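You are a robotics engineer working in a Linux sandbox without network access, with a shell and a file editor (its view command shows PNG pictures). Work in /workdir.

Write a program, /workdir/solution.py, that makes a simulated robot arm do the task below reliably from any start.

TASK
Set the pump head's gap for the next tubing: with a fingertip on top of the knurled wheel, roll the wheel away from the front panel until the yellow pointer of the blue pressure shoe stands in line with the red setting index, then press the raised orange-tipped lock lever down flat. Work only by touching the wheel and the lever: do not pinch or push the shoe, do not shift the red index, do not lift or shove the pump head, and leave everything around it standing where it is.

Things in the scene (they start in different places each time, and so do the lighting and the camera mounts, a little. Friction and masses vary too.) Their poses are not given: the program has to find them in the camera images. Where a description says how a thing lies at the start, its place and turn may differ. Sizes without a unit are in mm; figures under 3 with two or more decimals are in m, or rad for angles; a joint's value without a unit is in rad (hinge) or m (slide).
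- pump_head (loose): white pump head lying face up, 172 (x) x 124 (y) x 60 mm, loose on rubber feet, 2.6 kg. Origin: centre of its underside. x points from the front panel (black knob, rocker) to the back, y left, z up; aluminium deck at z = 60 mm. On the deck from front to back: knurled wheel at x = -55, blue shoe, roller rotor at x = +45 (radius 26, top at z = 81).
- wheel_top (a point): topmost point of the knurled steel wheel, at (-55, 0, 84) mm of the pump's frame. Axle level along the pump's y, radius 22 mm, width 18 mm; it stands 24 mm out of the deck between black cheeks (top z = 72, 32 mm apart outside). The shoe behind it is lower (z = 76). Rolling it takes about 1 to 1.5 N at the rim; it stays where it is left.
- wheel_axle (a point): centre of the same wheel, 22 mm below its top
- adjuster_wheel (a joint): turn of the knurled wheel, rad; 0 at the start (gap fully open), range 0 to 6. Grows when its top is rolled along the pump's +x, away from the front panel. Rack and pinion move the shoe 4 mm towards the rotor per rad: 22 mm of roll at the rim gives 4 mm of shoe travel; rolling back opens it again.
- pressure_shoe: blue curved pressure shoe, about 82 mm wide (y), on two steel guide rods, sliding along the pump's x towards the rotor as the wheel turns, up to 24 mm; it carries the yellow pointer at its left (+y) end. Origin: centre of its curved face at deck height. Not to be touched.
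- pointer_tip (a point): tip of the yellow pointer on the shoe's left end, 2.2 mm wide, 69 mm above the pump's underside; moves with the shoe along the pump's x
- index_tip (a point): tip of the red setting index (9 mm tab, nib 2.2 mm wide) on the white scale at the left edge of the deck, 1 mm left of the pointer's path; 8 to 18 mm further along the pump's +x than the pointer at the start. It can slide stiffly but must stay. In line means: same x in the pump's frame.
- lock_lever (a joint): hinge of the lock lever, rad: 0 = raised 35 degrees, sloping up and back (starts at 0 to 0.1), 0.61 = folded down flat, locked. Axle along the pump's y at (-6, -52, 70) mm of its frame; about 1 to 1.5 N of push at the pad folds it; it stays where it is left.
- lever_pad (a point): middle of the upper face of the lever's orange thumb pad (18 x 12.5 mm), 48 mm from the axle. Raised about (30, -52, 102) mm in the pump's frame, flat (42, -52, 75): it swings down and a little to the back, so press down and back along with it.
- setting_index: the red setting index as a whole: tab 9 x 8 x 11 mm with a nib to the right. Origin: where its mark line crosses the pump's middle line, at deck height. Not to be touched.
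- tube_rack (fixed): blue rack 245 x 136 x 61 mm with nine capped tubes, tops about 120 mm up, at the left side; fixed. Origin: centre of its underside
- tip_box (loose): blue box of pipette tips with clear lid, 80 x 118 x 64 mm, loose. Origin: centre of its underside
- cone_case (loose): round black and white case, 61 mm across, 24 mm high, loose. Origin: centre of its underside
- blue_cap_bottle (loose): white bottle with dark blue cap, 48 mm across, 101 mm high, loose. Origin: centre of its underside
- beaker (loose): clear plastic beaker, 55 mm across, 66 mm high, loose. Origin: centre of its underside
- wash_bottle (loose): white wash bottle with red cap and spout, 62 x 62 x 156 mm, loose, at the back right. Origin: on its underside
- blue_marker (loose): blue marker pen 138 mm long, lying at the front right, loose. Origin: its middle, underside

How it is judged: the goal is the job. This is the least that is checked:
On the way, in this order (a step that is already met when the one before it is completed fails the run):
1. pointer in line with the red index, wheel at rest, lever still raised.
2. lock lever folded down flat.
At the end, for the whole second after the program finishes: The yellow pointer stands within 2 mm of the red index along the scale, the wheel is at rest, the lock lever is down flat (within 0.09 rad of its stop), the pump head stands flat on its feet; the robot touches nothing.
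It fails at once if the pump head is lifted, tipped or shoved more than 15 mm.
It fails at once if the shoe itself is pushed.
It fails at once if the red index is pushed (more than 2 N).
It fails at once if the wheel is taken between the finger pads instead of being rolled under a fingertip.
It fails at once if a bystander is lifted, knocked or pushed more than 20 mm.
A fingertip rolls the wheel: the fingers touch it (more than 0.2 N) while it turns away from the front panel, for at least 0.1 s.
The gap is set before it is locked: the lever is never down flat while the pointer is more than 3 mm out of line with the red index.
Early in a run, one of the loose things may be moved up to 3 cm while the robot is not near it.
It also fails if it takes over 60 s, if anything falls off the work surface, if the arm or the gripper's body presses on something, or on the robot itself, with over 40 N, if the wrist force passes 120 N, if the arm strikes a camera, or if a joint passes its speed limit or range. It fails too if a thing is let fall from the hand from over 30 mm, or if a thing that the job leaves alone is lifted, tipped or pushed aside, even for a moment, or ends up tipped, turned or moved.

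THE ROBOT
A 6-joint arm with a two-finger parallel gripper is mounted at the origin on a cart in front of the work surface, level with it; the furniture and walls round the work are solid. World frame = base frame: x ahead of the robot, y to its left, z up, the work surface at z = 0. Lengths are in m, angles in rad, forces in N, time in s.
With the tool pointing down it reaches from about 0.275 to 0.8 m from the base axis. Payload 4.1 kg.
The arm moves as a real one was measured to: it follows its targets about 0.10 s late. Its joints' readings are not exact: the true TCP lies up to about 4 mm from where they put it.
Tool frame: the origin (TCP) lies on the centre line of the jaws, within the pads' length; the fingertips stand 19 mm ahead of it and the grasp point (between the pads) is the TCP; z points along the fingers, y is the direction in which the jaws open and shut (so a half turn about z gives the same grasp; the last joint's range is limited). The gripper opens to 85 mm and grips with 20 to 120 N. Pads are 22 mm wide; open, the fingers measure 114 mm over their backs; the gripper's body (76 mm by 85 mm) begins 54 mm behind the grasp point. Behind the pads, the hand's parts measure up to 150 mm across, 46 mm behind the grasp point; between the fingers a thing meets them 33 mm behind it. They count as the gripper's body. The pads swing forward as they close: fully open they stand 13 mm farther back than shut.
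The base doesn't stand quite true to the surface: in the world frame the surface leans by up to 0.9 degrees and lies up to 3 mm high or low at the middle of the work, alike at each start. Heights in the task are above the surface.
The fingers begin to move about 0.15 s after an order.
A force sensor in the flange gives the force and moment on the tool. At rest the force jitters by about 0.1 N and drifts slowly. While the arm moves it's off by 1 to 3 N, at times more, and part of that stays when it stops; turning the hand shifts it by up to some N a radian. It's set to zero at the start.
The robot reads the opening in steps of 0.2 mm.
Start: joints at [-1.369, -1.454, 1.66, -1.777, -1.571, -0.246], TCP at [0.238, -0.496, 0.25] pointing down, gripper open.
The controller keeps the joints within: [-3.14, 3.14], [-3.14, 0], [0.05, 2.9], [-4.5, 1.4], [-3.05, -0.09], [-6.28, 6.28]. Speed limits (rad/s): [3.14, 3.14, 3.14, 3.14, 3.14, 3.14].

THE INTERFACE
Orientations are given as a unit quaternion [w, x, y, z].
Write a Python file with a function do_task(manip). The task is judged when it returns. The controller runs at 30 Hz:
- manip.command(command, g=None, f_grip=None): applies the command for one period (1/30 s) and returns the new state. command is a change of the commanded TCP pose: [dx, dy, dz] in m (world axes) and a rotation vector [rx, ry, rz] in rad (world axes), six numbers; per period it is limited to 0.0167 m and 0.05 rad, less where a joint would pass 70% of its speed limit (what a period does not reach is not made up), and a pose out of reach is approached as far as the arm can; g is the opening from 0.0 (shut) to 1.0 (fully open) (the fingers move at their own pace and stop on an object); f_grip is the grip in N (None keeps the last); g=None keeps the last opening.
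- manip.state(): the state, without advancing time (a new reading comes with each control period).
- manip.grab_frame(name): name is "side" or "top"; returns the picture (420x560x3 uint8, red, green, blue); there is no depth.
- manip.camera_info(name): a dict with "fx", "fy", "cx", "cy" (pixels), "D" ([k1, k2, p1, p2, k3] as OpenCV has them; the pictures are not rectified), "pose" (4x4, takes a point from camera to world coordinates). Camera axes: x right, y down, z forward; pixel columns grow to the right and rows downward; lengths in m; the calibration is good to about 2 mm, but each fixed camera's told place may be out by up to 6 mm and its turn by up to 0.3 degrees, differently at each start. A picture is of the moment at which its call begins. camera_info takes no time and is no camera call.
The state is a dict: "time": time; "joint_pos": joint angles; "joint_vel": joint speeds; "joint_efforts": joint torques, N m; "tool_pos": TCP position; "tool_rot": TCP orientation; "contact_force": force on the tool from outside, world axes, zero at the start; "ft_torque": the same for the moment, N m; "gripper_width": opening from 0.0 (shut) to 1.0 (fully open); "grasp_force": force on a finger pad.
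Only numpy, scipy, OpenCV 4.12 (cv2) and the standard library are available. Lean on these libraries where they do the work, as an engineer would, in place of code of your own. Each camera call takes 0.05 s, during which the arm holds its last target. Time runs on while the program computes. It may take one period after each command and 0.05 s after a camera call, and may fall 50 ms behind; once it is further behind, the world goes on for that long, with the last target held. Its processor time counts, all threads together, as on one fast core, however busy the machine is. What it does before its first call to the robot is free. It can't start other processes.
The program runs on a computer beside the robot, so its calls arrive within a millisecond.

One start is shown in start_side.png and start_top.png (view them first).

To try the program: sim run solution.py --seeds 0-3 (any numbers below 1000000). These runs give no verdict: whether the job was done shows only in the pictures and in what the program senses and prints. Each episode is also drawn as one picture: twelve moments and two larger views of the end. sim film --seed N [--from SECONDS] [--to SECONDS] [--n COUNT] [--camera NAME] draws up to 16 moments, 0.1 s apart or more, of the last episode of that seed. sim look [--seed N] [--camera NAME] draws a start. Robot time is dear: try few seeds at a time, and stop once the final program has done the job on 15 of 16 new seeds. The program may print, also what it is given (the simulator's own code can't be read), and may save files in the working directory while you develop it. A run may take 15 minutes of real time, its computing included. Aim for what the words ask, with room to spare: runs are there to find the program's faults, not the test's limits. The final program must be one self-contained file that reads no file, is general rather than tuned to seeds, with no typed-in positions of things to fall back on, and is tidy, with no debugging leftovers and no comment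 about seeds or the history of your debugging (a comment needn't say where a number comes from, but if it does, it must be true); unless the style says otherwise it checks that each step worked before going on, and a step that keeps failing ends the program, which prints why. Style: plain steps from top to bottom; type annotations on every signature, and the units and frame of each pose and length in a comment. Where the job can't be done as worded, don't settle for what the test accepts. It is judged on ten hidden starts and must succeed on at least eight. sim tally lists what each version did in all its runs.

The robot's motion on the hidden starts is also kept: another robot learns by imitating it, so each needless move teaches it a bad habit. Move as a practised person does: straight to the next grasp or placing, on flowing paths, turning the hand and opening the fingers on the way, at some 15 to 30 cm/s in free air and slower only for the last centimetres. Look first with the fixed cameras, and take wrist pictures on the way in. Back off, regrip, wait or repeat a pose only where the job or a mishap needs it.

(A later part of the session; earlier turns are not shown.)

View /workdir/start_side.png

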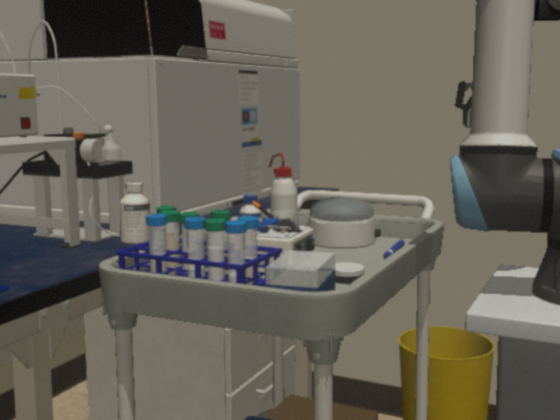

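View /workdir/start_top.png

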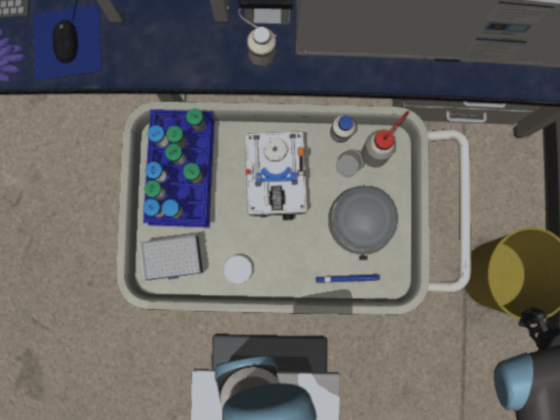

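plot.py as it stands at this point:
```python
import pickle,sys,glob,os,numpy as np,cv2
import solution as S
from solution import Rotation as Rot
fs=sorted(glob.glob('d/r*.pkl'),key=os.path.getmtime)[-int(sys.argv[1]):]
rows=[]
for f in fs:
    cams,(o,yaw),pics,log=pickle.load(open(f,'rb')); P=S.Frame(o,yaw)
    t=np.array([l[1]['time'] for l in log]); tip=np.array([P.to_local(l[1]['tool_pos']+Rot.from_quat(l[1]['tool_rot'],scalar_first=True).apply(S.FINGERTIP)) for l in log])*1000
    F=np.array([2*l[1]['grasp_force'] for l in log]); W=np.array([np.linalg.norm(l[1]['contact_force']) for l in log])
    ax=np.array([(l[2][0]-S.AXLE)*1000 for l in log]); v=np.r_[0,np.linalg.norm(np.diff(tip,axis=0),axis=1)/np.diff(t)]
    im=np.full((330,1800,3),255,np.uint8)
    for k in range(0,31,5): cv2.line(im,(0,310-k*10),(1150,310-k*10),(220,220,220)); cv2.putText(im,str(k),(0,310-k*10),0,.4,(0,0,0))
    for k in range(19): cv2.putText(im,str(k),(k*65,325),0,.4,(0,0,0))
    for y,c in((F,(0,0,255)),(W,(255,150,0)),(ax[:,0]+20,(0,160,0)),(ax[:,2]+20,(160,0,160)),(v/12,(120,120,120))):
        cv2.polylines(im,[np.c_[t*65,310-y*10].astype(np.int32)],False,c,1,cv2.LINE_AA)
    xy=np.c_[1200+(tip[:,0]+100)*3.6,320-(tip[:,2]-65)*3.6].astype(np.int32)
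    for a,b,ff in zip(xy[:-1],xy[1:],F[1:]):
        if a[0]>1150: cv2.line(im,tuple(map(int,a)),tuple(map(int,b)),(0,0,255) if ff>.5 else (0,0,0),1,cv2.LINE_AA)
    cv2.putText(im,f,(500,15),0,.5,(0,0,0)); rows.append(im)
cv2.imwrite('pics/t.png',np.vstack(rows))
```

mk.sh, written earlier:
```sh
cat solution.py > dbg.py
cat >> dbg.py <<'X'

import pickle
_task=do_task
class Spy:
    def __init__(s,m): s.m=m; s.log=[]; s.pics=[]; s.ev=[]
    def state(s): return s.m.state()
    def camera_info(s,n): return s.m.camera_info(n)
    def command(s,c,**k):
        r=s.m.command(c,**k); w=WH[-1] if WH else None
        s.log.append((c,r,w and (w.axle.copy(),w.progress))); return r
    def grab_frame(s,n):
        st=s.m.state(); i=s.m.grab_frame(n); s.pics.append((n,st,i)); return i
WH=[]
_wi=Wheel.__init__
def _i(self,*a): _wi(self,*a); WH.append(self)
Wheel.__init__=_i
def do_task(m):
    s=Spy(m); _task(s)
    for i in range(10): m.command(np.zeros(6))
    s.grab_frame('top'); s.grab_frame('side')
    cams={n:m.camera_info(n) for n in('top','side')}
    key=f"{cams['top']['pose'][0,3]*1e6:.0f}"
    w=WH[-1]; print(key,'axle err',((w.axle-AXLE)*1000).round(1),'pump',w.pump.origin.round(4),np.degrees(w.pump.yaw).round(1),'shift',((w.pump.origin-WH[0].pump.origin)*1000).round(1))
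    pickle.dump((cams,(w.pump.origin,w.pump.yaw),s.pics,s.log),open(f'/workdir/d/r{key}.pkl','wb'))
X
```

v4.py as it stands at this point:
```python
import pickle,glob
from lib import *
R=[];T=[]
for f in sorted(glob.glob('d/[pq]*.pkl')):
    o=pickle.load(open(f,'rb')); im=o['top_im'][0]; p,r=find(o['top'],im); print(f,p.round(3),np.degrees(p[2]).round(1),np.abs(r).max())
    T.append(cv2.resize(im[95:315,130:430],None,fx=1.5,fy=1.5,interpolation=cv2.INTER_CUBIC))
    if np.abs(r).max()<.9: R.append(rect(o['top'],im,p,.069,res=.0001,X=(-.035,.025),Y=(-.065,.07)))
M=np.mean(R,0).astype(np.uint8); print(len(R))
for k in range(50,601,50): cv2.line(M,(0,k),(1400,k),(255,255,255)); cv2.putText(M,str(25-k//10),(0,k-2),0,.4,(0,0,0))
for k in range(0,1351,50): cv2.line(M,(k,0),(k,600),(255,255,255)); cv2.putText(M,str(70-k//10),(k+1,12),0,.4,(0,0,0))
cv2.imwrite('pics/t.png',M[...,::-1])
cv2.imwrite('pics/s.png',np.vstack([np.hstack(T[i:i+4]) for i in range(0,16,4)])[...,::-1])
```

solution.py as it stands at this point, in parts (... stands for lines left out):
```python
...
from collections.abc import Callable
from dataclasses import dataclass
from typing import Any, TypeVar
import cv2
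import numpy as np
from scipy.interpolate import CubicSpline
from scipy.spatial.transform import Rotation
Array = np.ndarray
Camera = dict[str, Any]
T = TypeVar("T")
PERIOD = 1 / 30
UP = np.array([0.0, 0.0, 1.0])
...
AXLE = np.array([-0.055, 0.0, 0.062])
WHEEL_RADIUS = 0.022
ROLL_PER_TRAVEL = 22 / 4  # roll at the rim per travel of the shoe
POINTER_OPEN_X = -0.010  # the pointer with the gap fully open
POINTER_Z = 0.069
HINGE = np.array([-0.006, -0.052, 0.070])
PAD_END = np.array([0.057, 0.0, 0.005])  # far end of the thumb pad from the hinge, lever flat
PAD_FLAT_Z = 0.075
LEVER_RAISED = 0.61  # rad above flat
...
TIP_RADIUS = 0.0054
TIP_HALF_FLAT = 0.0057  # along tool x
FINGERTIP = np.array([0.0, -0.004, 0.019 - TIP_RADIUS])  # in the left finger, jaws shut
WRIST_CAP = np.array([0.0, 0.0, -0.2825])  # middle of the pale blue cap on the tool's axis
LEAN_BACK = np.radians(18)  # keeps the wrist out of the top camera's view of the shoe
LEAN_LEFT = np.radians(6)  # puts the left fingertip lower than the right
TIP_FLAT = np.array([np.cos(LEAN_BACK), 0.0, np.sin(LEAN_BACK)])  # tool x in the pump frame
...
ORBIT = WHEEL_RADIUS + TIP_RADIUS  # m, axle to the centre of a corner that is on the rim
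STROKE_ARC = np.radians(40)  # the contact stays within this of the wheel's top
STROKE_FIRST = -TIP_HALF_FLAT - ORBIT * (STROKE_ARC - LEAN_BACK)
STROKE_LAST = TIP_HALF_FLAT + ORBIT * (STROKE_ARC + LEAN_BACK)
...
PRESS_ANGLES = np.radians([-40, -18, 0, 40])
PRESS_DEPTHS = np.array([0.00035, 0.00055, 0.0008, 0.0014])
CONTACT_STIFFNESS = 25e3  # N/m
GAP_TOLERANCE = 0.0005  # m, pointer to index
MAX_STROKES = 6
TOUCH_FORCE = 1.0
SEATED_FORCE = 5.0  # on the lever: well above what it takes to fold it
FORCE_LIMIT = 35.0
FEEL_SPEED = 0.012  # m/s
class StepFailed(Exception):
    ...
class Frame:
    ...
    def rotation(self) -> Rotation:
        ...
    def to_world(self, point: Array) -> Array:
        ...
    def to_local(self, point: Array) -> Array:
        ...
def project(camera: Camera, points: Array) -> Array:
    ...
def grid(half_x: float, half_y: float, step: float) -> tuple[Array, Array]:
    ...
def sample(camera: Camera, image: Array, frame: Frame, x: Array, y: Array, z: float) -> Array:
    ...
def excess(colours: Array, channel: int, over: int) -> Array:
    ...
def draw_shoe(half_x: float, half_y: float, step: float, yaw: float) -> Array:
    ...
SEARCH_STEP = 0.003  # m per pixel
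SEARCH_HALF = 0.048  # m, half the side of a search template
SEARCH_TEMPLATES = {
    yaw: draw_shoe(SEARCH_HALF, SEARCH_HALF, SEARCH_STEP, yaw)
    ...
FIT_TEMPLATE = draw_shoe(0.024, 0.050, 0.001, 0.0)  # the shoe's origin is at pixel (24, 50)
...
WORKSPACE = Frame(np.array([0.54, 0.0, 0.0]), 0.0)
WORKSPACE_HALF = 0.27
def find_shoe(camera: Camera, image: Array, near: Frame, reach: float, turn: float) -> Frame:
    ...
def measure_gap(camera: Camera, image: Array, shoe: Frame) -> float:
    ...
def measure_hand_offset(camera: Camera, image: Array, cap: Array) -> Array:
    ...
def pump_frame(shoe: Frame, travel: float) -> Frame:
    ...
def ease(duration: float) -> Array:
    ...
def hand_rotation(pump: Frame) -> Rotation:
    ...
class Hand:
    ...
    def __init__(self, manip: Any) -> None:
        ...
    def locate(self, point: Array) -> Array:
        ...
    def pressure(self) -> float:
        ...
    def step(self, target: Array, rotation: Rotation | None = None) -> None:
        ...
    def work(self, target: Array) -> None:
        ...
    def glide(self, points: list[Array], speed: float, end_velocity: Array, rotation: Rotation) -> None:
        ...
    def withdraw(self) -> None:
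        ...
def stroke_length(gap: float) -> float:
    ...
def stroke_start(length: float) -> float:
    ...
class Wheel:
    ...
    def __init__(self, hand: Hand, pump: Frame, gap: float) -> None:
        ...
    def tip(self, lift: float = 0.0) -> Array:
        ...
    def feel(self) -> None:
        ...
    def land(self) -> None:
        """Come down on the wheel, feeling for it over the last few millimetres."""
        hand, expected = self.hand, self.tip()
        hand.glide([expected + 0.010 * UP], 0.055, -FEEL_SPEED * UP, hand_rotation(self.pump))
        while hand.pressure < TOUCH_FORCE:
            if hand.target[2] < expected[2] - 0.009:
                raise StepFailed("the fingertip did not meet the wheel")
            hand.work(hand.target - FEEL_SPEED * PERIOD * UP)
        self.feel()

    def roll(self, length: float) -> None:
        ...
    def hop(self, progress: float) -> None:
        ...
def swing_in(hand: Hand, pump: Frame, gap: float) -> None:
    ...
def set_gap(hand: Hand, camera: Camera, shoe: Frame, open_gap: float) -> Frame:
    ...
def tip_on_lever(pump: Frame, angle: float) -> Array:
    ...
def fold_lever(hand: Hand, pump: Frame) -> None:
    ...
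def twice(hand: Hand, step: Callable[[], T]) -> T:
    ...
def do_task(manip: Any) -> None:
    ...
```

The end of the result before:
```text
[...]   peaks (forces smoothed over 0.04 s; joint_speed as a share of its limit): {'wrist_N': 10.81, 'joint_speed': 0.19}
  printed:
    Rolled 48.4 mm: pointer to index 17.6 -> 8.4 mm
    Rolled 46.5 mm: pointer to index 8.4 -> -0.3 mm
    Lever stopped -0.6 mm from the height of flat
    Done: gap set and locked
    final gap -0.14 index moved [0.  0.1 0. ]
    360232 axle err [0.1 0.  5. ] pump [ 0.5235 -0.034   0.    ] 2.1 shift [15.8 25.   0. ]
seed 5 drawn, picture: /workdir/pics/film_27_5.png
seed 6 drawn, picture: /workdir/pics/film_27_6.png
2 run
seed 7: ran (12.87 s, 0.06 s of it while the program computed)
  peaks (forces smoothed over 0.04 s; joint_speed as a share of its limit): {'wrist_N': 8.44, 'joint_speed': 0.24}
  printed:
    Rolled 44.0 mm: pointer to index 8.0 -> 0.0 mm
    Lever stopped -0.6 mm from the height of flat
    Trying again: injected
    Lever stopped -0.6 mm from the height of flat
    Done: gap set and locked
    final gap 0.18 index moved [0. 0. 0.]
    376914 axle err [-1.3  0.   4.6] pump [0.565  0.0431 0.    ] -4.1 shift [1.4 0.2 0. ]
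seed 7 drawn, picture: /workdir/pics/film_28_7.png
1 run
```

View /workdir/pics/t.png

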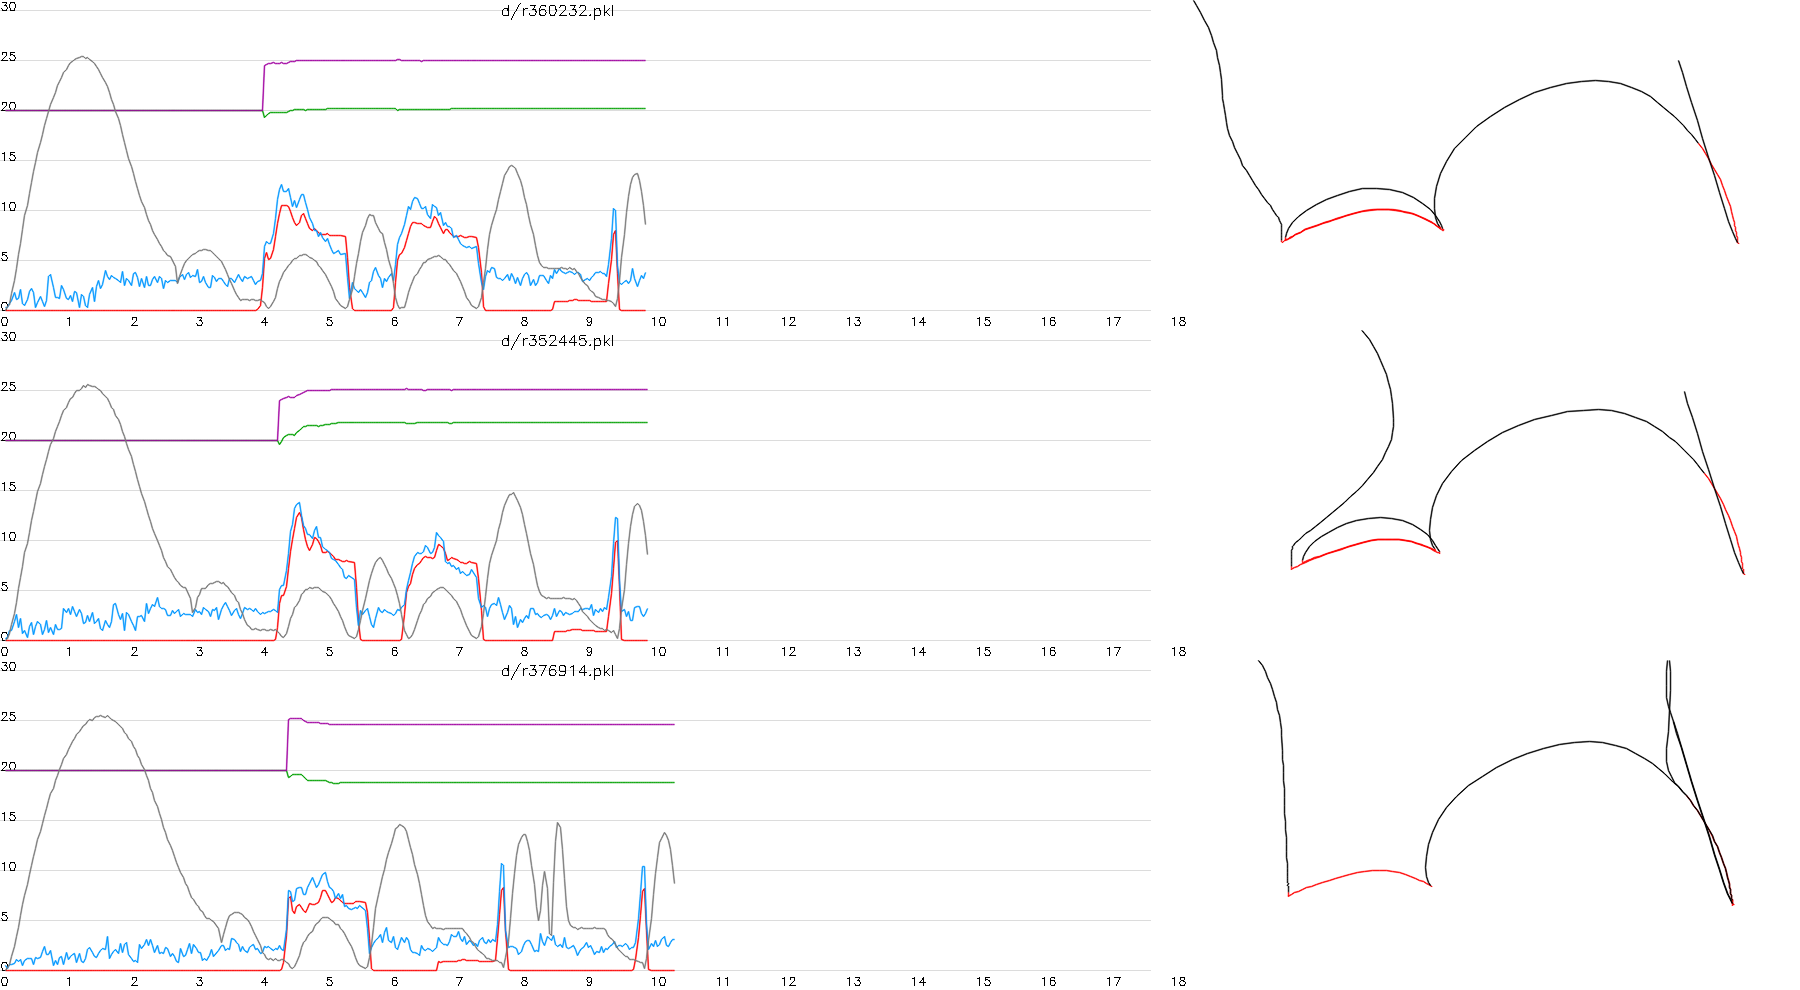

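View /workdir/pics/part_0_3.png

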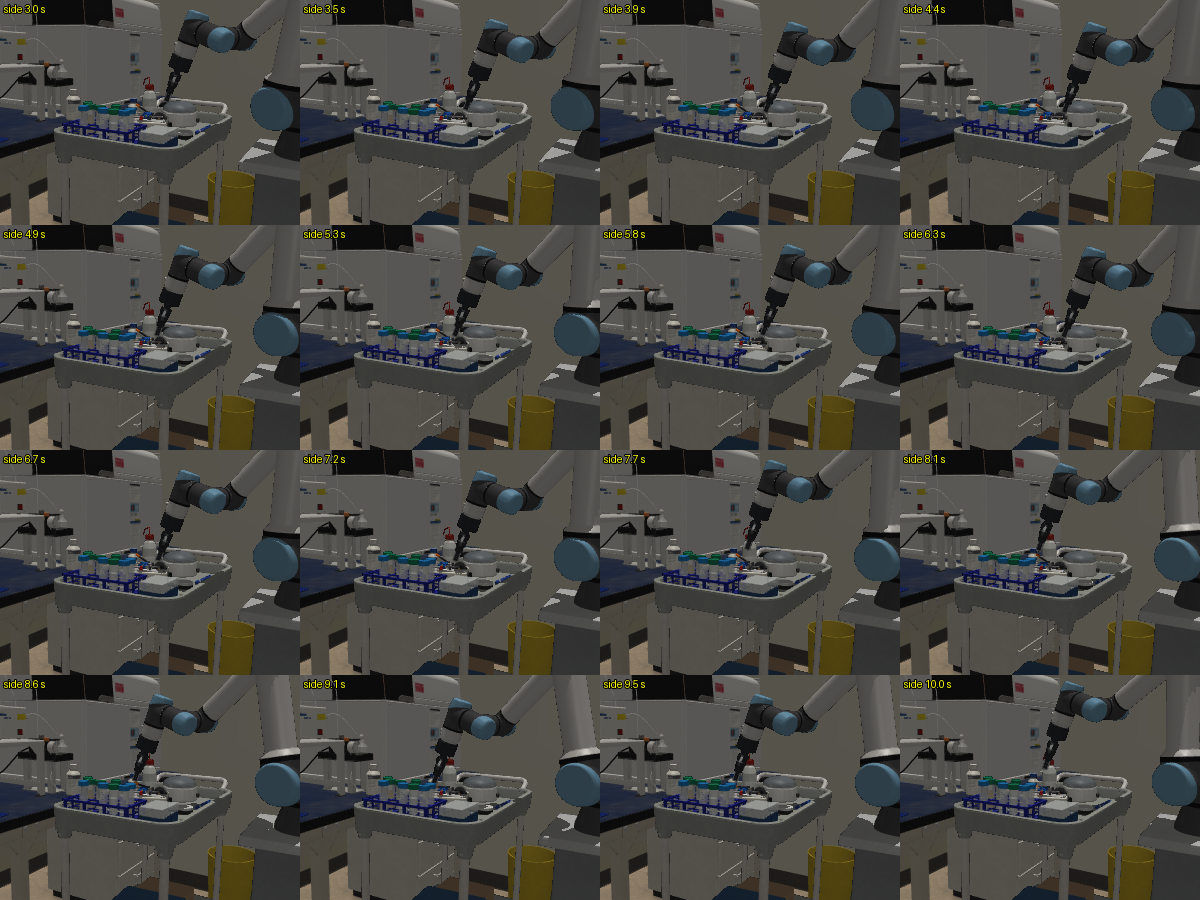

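```bash
cd /workdir; python3 - <<'E'
s=open('solution.py').read()
a="        hand.glide([expected + 0.010 * UP], 0.055, -FEEL_SPEED * UP, hand_rotation(self.pump))\n"
assert a in s
s=s.replace(a,"        way_down = [expected + 0.020 * UP, expected + 0.010 * UP]\n        hand.glide(way_down, 0.055, -FEEL_SPEED * UP, hand_rotation(self.pump))\n")
open('solution.py','w').write(s)
E
n=$(wc -l < dbg.py); tail -n +$((n+1)) inj2.py > t2; tail -n +$((n+1)) inj1.py > t1; sh mk.sh; cat dbg.py t2 > inj2.py; cat dbg.py t1 > inj1.py; sim run inj2.py --seeds 8; sim run inj1.py --seeds 5; python3 plot.py 2
cat > capv.py <<'E'
import pickle,glob,numpy as np,cv2,solution as S
T=[]
for f in sorted(glob.glob('d/r*.pkl')):
    cams,_,pics,log=pickle.load(open(f,'rb')); n,s,im=pics[1]; cam=cams['top']
    cap=s['tool_pos']+S.Rotation.from_quat(s['tool_rot'],scalar_first=True).apply(S.WRIST_CAP)
    x,y=S.grid(.066,.066,.001); c=S.sample(cam,im,S.Frame(cap,0),x,y,0.); t=S.excess(c,1,0); g,b=c[...,1],c[...,2]
    med=np.median(t[np.hypot(x,y)<.02]); m=(t>.5*med)&(b>.9*g)&(b<1.3*g)
    print(f,round(med,3),m.sum(),np.median((b/g)[np.hypot(x,y)<.02]).round(2),(S.measure_hand_offset(cam,im,cap)*1e3).round(1))
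    T.append(np.vstack([c.astype(np.uint8),np.dstack([m*255]*3).astype(np.uint8)]))
cv2.imwrite('pics/s.png',np.hstack(T)[...,::-1])
E
python3 capv.py
```

View /workdir/pics/t.png

View /workdir/pics/s.png

```text
seed 8: ran (16.72 s, 0.05 s of it while the program computed)
  peaks (forces smoothed over 0.04 s; joint_speed as a share of its limit): {'wrist_N': 12.38, 'joint_speed': 0.2}
  printed:
    Rolled 45.2 mm: pointer to index 16.4 -> 7.7 mm
    Trying again: injected
    Rolled 43.4 mm: pointer to index 7.9 -> -1.9 mm
    Rolled -10.2 mm: pointer to index -1.9 -> 0.0 mm
    Lever stopped -0.9 mm from the height of flat
    Trying again: injected
    Lever stopped -0.9 mm from the height of flat
    Done: gap set and locked
    final gap 0.16 index moved [0.  0.1 0. ]
    351251 axle err [1.1 0.  4.9] pump [ 0.5328 -0.0198  0.    ] 12.6 shift [1.  0.5 0. ]
seed 8 drawn, picture: /workdir/pics/film_29_8.png
1 run
seed 5: ran (12.48 s, 0.05 s of it while the program computed)
  peaks (forces smoothed over 0.04 s; joint_speed as a share of its limit): {'wrist_N': 12.32, 'joint_speed': 0.2}
  printed:
    Rolled 41.7 mm: pointer to index 15.2 -> 7.1 mm
    Rolled 39.0 mm: pointer to index 7.1 -> -0.3 mm
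    Lever stopped -0.9 mm from the height of flat
    Done: gap set and locked
    final gap -0.19 index moved [-0.   0.1  0. ]
    352445 axle err [1.8 0.  5.1] pump [ 0.5103 -0.0299  0.    ] 6.2 shift [-27.  -13.1   0. ]
seed 5 drawn, picture: /workdir/pics/film_30_5.png
1 run
d/r351251.pkl 0.199 5291 1.08 [-1.1 -0.5  0. ]
d/r352445.pkl 0.208 5211 1.1 [-0.9  2.2  0. ]
d/r360232.pkl 0.207 5311 1.15 [-0.7 -0.   0. ]
d/r362126.pkl 0.212 5342 1.12 [3.3 2.5 0. ]
d/r375621.pkl 0.205 5336 1.08 [-4.7  6.1  0. ]
d/r375881.pkl 0.215 5363 1.12 [3.1 1.6 0. ]
d/r376914.pkl 0.216 5365 1.14 [-1.4 -0.2  0. ]
d/r377335.pkl 0.209 5360 1.14 [-0.2 -2.1  0. ]
d/r377783.pkl 0.22 5281 1.13 [-5.4  2.2  0. ]
```

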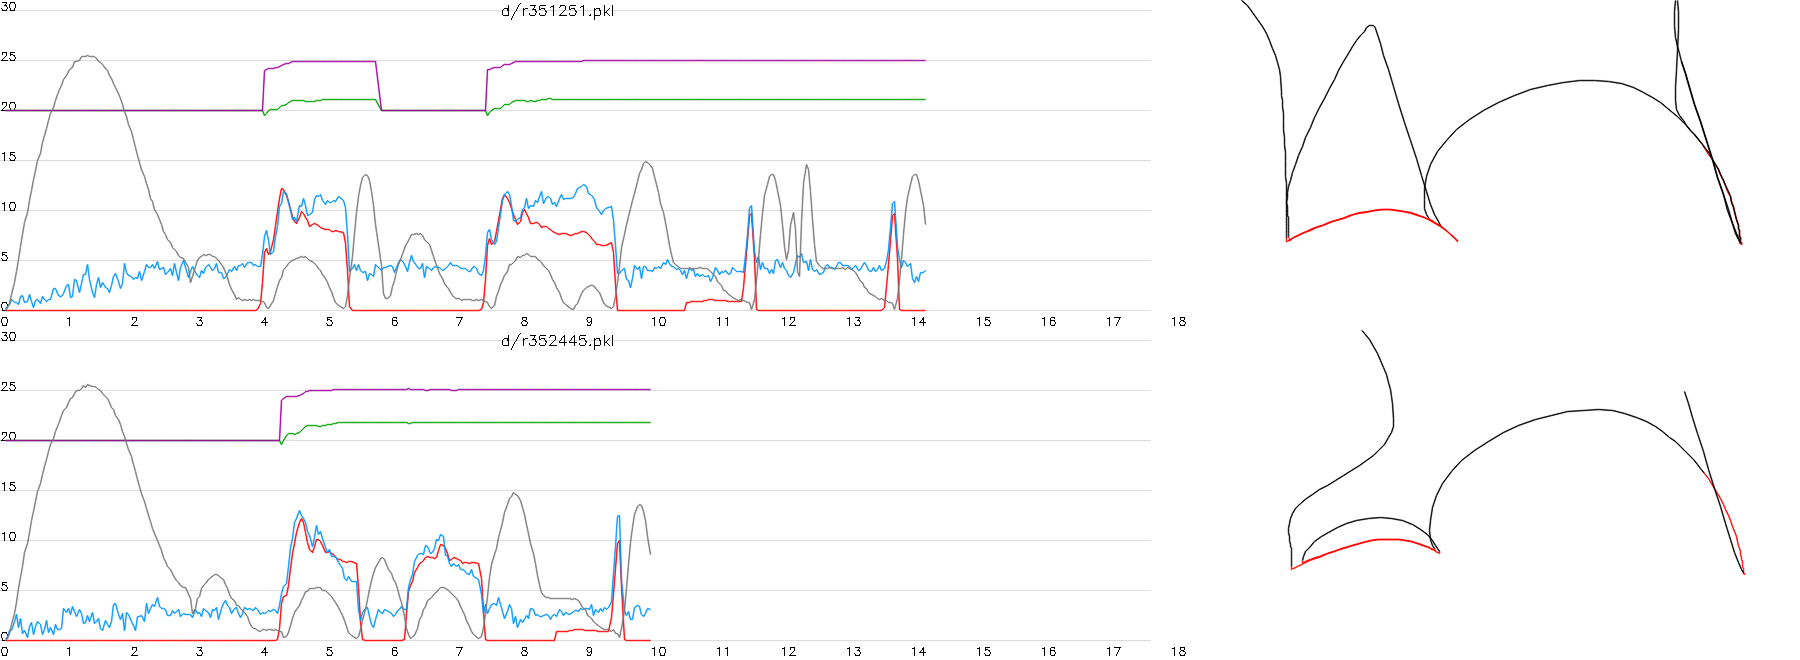

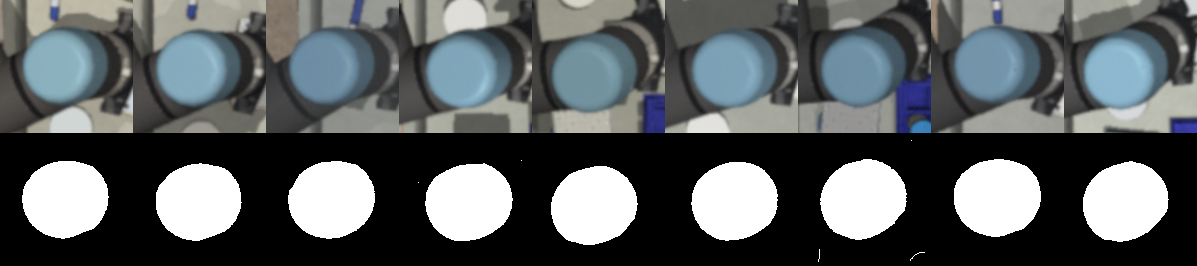

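```bash
cd /workdir; sed -n 1,70p solution.py; awk 'length>112{print FILENAME": "FNR": "length}' solution.py; sim run solution.py --seeds 100-107
```

```text
"""Set the pump head's gap by rolling its wheel under a fingertip, then fold the lock lever.

Lengths are in m, angles in rad, forces in N and times in s, unless a comment says mm.
Frames:
  world  the robot's base frame.
  pump   origin under the pump's middle; x away from the front panel, y left, z up.
  shoe   the pump's axes, with the origin where the pointer's line meets the middle line.
  tool   origin at the TCP; z along the fingers, y along the jaws' travel.
"""

from collections.abc import Callable
from dataclasses import dataclass
from typing import Any, TypeVar

import cv2
import numpy as np
from scipy.interpolate import CubicSpline
from scipy.spatial.transform import Rotation

Array = np.ndarray
Camera = dict[str, Any]
T = TypeVar("T")

PERIOD = 1 / 30
UP = np.array([0.0, 0.0, 1.0])

# The pump head (m, pump frame).
AXLE = np.array([-0.055, 0.0, 0.062])
WHEEL_RADIUS = 0.022
ROLL_PER_TRAVEL = 22 / 4  # roll at the rim per travel of the shoe
POINTER_OPEN_X = -0.010  # the pointer with the gap fully open
POINTER_Z = 0.069
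HINGE = np.array([-0.006, -0.052, 0.070])
PAD_END = np.array([0.057, 0.0, 0.005])  # far end of the thumb pad from the hinge, lever flat
PAD_FLAT_Z = 0.075
LEVER_RAISED = 0.61  # rad above flat

# The hand (m, tool frame). Seen from the side, a finger's end is a short flat between two
# rounded corners. The "fingertip" is the point midway between the corners' centres.
TIP_RADIUS = 0.0054
TIP_HALF_FLAT = 0.0057  # along tool x
FINGERTIP = np.array([0.0, -0.004, 0.019 - TIP_RADIUS])  # in the left finger, jaws shut
WRIST_CAP = np.array([0.0, 0.0, -0.2825])  # middle of the pale blue cap on the tool's axis
LEAN_BACK = np.radians(18)  # keeps the wrist out of the top camera's view of the shoe
LEAN_LEFT = np.radians(6)  # puts the left fingertip lower than the right
TIP_FLAT = np.array([np.cos(LEAN_BACK), 0.0, np.sin(LEAN_BACK)])  # tool x in the pump frame

# Rolling. A stroke's progress is the fingertip's path (m), 0 with the flat's middle on the rim.
ORBIT = WHEEL_RADIUS + TIP_RADIUS  # m, axle to the centre of a corner that is on the rim
STROKE_ARC = np.radians(40)  # the contact stays within this of the wheel's top
STROKE_FIRST = -TIP_HALF_FLAT - ORBIT * (STROKE_ARC - LEAN_BACK)
STROKE_LAST = TIP_HALF_FLAT + ORBIT * (STROKE_ARC + LEAN_BACK)
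# How far inside the rim the arm is aimed (m), by the contact's angle past the top (rad).
# The arm gives more on the far side; these depths press with about 8 N throughout.
PRESS_ANGLES = np.radians([-40, -18, 0, 40])
PRESS_DEPTHS = np.array([0.00035, 0.00055, 0.0008, 0.0014])
CONTACT_STIFFNESS = 25e3  # N/m
GAP_TOLERANCE = 0.0005  # m, pointer to index
MAX_STROKES = 6

TOUCH_FORCE = 1.0
SEATED_FORCE = 5.0  # on the lever: well above what it takes to fold it
FORCE_LIMIT = 35.0
FEEL_SPEED = 0.012  # m/s


class StepFailed(Exception):
    """A step did not work; the message says why."""


seed 100: ran (11.23 s)
  peaks (forces smoothed over 0.04 s; joint_speed as a share of its limit): {'wrist_N': 11.7, 'joint_speed': 0.22}
  printed:
    Rolled 46.2 mm: pointer to index 16.8 -> 8.0 mm
    Rolled 43.9 mm: pointer to index 8.0 -> -0.2 mm
    Lever stopped -0.6 mm from the height of flat
    Done: gap set and locked
seed 101: ran (10.83 s)
  peaks (forces smoothed over 0.04 s; joint_speed as a share of its limit): {'wrist_N': 8.98, 'joint_speed': 0.23}
  printed:
    Rolled 29.5 mm: pointer to index 10.7 -> 5.2 mm
    Rolled 28.7 mm: pointer to index 5.2 -> -0.1 mm
    Lever stopped -0.6 mm from the height of flat
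    Done: gap set and locked
seed 102: ran (11.17 s)
  peaks (forces smoothed over 0.04 s; joint_speed as a share of its limit): {'wrist_N': 8.87, 'joint_speed': 0.23}
  printed:
    Rolled 41.5 mm: pointer to index 15.1 -> 7.4 mm
    Rolled 40.6 mm: pointer to index 7.4 -> -0.0 mm
    Lever stopped -0.6 mm from the height of flat
    Done: gap set and locked
seed 103: ran (10.93 s)
  peaks (forces smoothed over 0.04 s; joint_speed as a share of its limit): {'wrist_N': 9.22, 'joint_speed': 0.23}
  printed:
    Rolled 35.5 mm: pointer to index 12.9 -> 6.2 mm
    Rolled 34.2 mm: pointer to index 6.2 -> -0.1 mm
    Lever stopped -0.6 mm from the height of flat
    Done: gap set and locked
seed 104: ran (11.1 s)
  peaks (forces smoothed over 0.04 s; joint_speed as a share of its limit): {'wrist_N': 11.09, 'joint_speed': 0.24}
  printed:
    Rolled 32.4 mm: pointer to index 11.8 -> 5.2 mm
    Rolled 28.5 mm: pointer to index 5.2 -> 0.0 mm
    Lever stopped -0.9 mm from the height of flat
    Done: gap set and locked
seed 105: ran (11.03 s)
  peaks (forces smoothed over 0.04 s; joint_speed as a share of its limit): {'wrist_N': 9.92, 'joint_speed': 0.25}
  printed:
    Rolled 38.0 mm: pointer to index 13.8 -> 6.5 mm
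    Rolled 36.0 mm: pointer to index 6.5 -> -0.1 mm
    Lever stopped -0.6 mm from the height of flat
    Done: gap set and locked
seed 106: ran (11.98 s)
  peaks (forces smoothed over 0.04 s; joint_speed as a share of its limit): {'wrist_N': 9.31, 'joint_speed': 0.22}
  printed:
    Rolled 48.3 mm: pointer to index 17.6 -> 8.9 mm
    Rolled 49.0 mm: pointer to index 8.9 -> -0.7 mm
    Rolled -3.9 mm: pointer to index -0.7 -> -0.1 mm
    Lever stopped -0.6 mm from the height of flat
    Done: gap set and locked
seed 107: ran (11.4 s)
  peaks (forces smoothed over 0.04 s; joint_speed as a share of its limit): {'wrist_N': 9.79, 'joint_speed': 0.25}
  printed:
    Rolled 46.5 mm: pointer to index 16.9 -> 8.3 mm
    Rolled 45.5 mm: pointer to index 8.3 -> -0.1 mm
    Lever stopped -0.5 mm from the height of flat
    Done: gap set and locked
seed 100 drawn, picture: /workdir/pics/film_38_100.png
seed 101 drawn, picture: /workdir/pics/film_38_101.png
seed 102 drawn, picture: /workdir/pics/film_38_102.png
seed 103 drawn, picture: /workdir/pics/film_38_103.png
seed 104 drawn, picture: /workdir/pics/film_38_104.png
seed 105 drawn, picture: /workdir/pics/film_38_105.png
seed 106 drawn, picture: /workdir/pics/film_38_106.png
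seed 107 drawn, picture: /workdir/pics/film_38_107.png
8 run
```

```bash
cd /workdir; sim run solution.py --seeds 108-115 | grep -v drawn; sim tally; python3 - <<'E'
import glob,cv2,numpy as np
fs=[sorted(glob.glob(f'pics/film_*_{s}.png'))[-1] for s in range(100,116)]
T=[cv2.resize(cv2.imread(f)[675+100:675+340,130:460],None,fx=1.4,fy=1.4,interpolation=cv2.INTER_CUBIC) for f in fs]
cv2.imwrite('pics/s.png',np.vstack([np.hstack(T[i:i+4]) for i in range(0,16,4)]))
T=[cv2.resize(cv2.imread(f)[675+160:675+320,600+150:600+430],None,fx=1.65,fy=1.65,interpolation=cv2.INTER_CUBIC) for f in fs]
cv2.imwrite('pics/t.png',np.vstack([np.hstack(T[i:i+4]) for i in range(0,16,4)]))
E
```

View /workdir/pics/s.png

View /workdir/pics/t.png

```text
seed 108: ran (10.63 s)
  peaks (forces smoothed over 0.04 s; joint_speed as a share of its limit): {'wrist_N': 11.05, 'joint_speed': 0.22}
  printed:
    Rolled 27.3 mm: pointer to index 9.9 -> 4.6 mm
    Rolled 25.3 mm: pointer to index 4.6 -> -0.1 mm
    Lever stopped -0.6 mm from the height of flat
    Done: gap set and locked
seed 109: ran (11.37 s)
  peaks (forces smoothed over 0.04 s; joint_speed as a share of its limit): {'wrist_N': 15.67, 'joint_speed': 0.2}
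  printed:
    Rolled 48.1 mm: pointer to index 17.5 -> 8.0 mm
    Rolled 44.1 mm: pointer to index 8.0 -> -0.2 mm
    Lever stopped -0.9 mm from the height of flat
    Done: gap set and locked
seed 110: ran (11.43 s)
  peaks (forces smoothed over 0.04 s; joint_speed as a share of its limit): {'wrist_N': 15.69, 'joint_speed': 0.22}
  printed:
    Rolled 45.9 mm: pointer to index 16.7 -> 7.7 mm
    Rolled 42.3 mm: pointer to index 7.7 -> -0.1 mm
    Lever stopped -0.6 mm from the height of flat
    Done: gap set and locked
seed 111: ran (10.97 s)
  peaks (forces smoothed over 0.04 s; joint_speed as a share of its limit): {'wrist_N': 12.47, 'joint_speed': 0.2}
  printed:
    Rolled 38.9 mm: pointer to index 14.2 -> 6.6 mm
    Rolled 36.2 mm: pointer to index 6.6 -> -0.1 mm
    Lever stopped -0.9 mm from the height of flat
    Done: gap set and locked
seed 112: ran (9.35 s)
  peaks (forces smoothed over 0.04 s; joint_speed as a share of its limit): {'wrist_N': 8.69, 'joint_speed': 0.24}
  printed:
    Rolled 46.3 mm: pointer to index 8.4 -> 0.0 mm
    Lever stopped -0.5 mm from the height of flat
    Done: gap set and locked
seed 113: ran (11.1 s)
  peaks (forces smoothed over 0.04 s; joint_speed as a share of its limit): {'wrist_N': 8.93, 'joint_speed': 0.24}
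  printed:
    Rolled 29.1 mm: pointer to index 10.6 -> 5.2 mm
    Rolled 28.7 mm: pointer to index 5.2 -> -0.1 mm
    Lever stopped -0.6 mm from the height of flat
    Done: gap set and locked
seed 114: ran (9.8 s)
  peaks (forces smoothed over 0.04 s; joint_speed as a share of its limit): {'wrist_N': 10.54, 'joint_speed': 0.23}
  printed:
    Rolled 42.8 mm: pointer to index 7.8 -> -0.6 mm
    Rolled -3.1 mm: pointer to index -0.6 -> -0.1 mm
    Lever stopped -0.6 mm from the height of flat
    Done: gap set and locked
seed 115: ran (10.93 s)
  peaks (forces smoothed over 0.04 s; joint_speed as a share of its limit): {'wrist_N': 8.59, 'joint_speed': 0.24}
  printed:
    Rolled 30.1 mm: pointer to index 10.9 -> 5.5 mm
    Rolled 30.3 mm: pointer to index 5.5 -> -0.1 mm
    Lever stopped -0.6 mm from the height of flat
    Done: gap set and locked
8 run
version 1, probe.py: 4 runs, on seeds 0-3; peak wrist force 0 N, highest fall 0 mm, largest shift of a thing to be left alone 0 mm
version 2, e1.py: 1 runs, on seeds 1; peak wrist force 11 N, highest fall 0 mm, largest shift of a thing to be left alone 0 mm
version 3, probe.py: 12 runs, on seeds 4-15; peak wrist force 0 N, highest fall 0 mm, largest shift of a thing to be left alone 0 mm
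version 4, dbg.py: 2 runs, on seeds 0-1; peak wrist force 34 N, highest fall 0 mm, largest shift of a thing to be left alone 0 mm
version 5, e2.py: 2 runs, on seeds 0-1; peak wrist force 14 N, highest fall 0 mm, largest shift of a thing to be left alone 0 mm
version 6, dbg.py: 4 runs, on seeds 1-4; peak wrist force 12 N, highest fall 0 mm, largest shift of a thing to be left alone 0 mm
version 7, inj1.py: 2 runs, on seeds 5-6; peak wrist force 13 N, highest fall 0 mm, largest shift of a thing to be left alone 0 mm
version 8, inj2.py: 1 runs, on seeds 7; peak wrist force 8 N, highest fall 0 mm, largest shift of a thing to be left alone 0 mm
version 9, inj2.py: 1 runs, on seeds 8; peak wrist force 12 N, highest fall 0 mm, largest shift of a thing to be left alone 0 mm
version 10, inj1.py: 1 runs, on seeds 5; peak wrist force 12 N, highest fall 0 mm, largest shift of a thing to be left alone 0 mm
version 11, solution.py as it stands: 16 runs, on seeds 100-115; peak wrist force 16 N, highest fall 0 mm, largest shift of a thing to be left alone 0 mm
```

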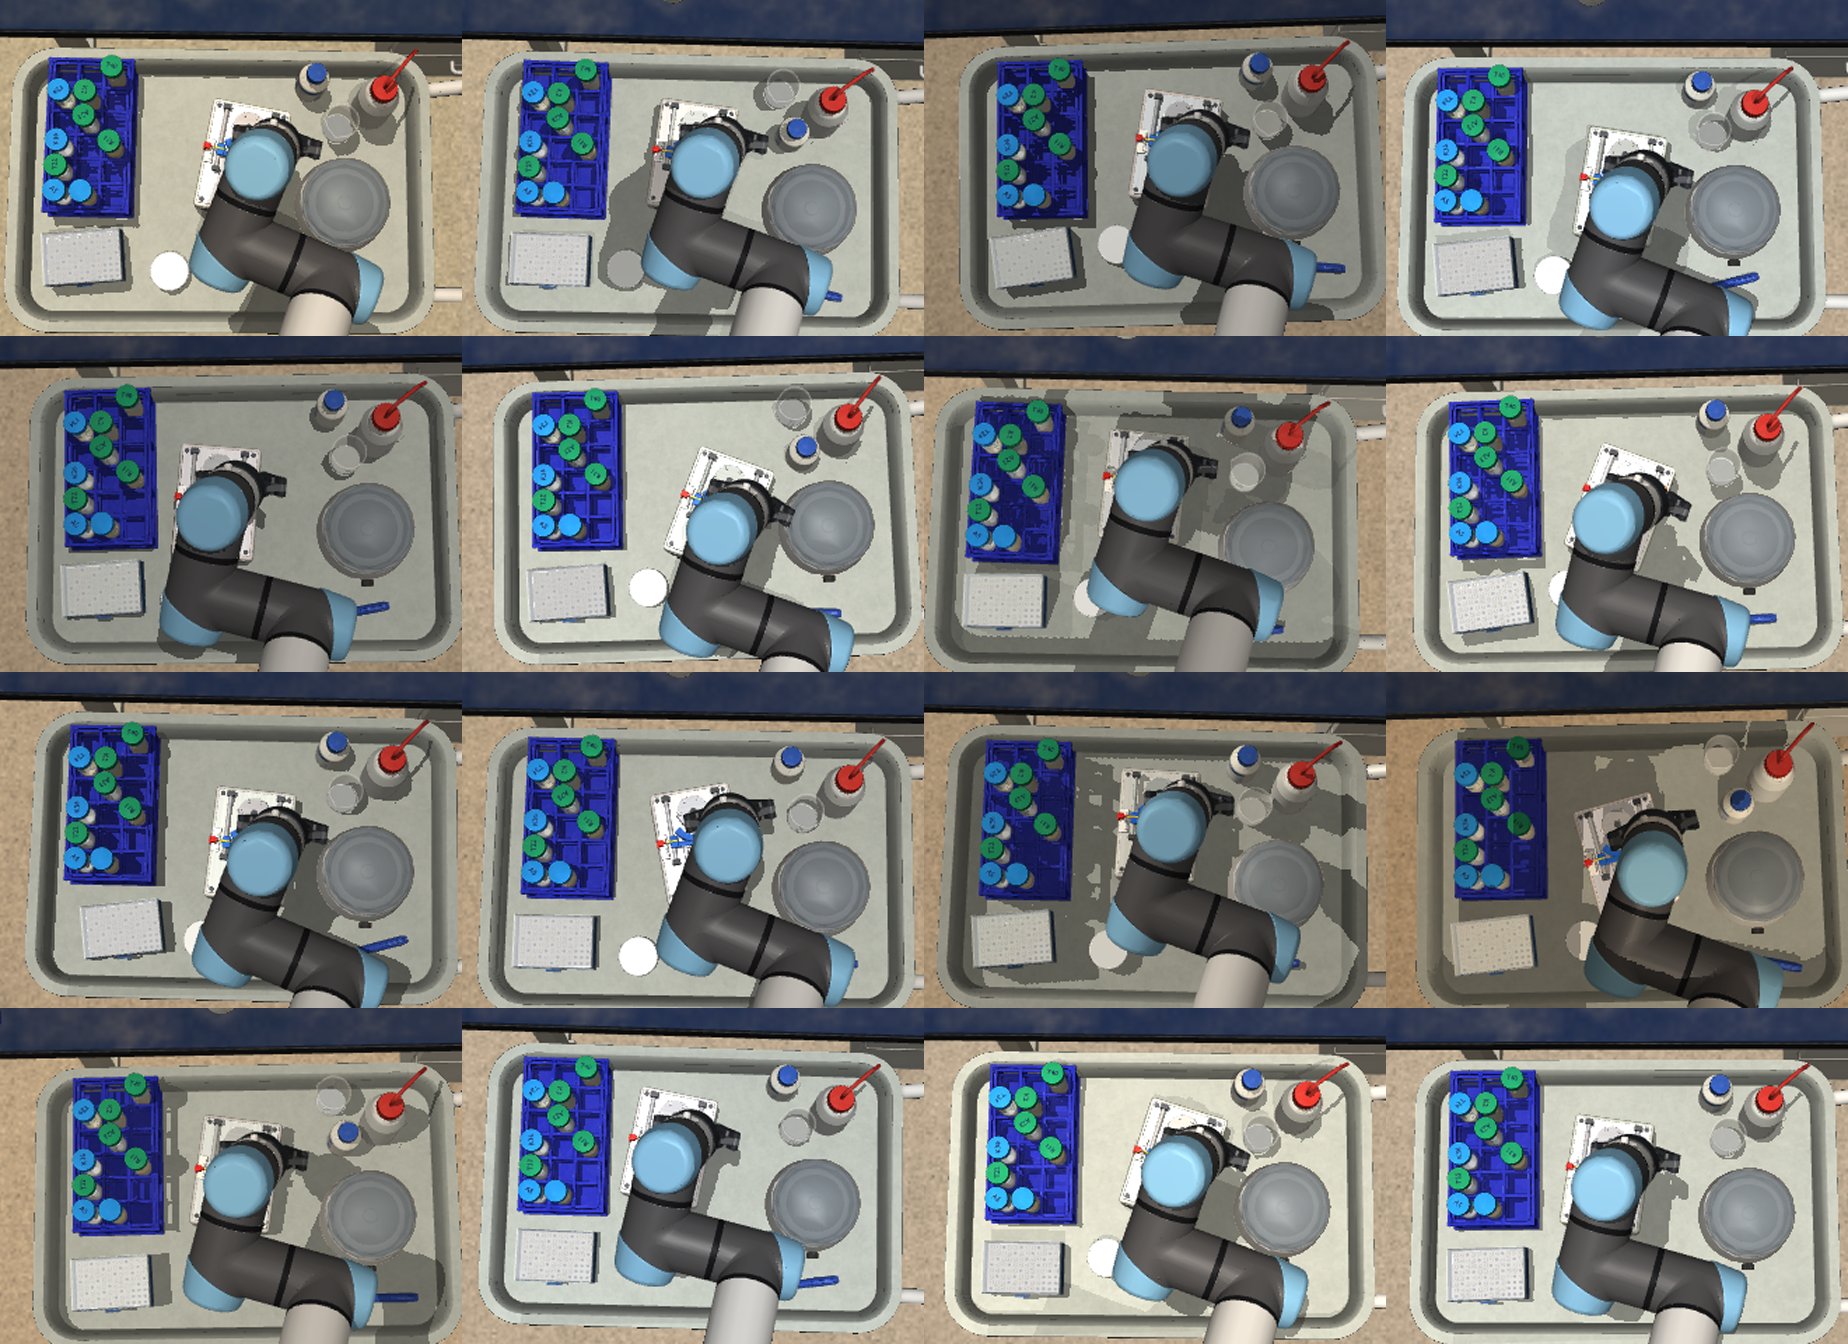

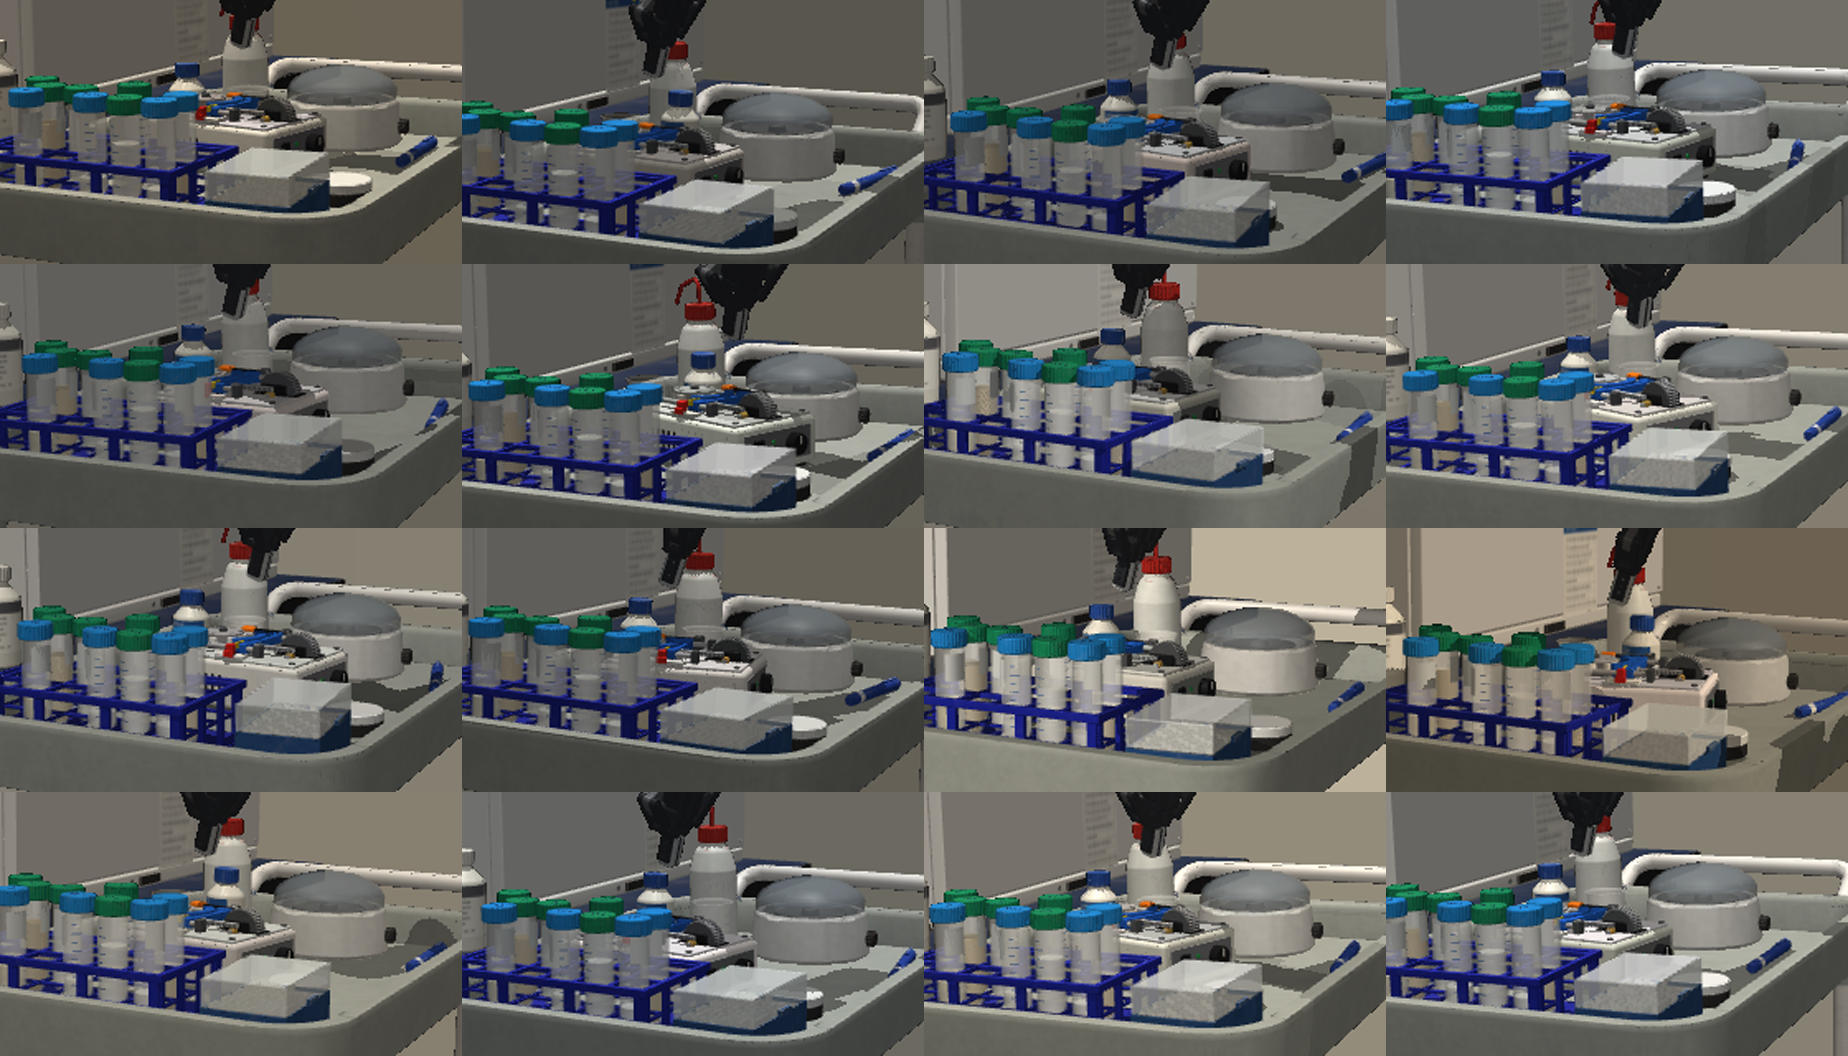

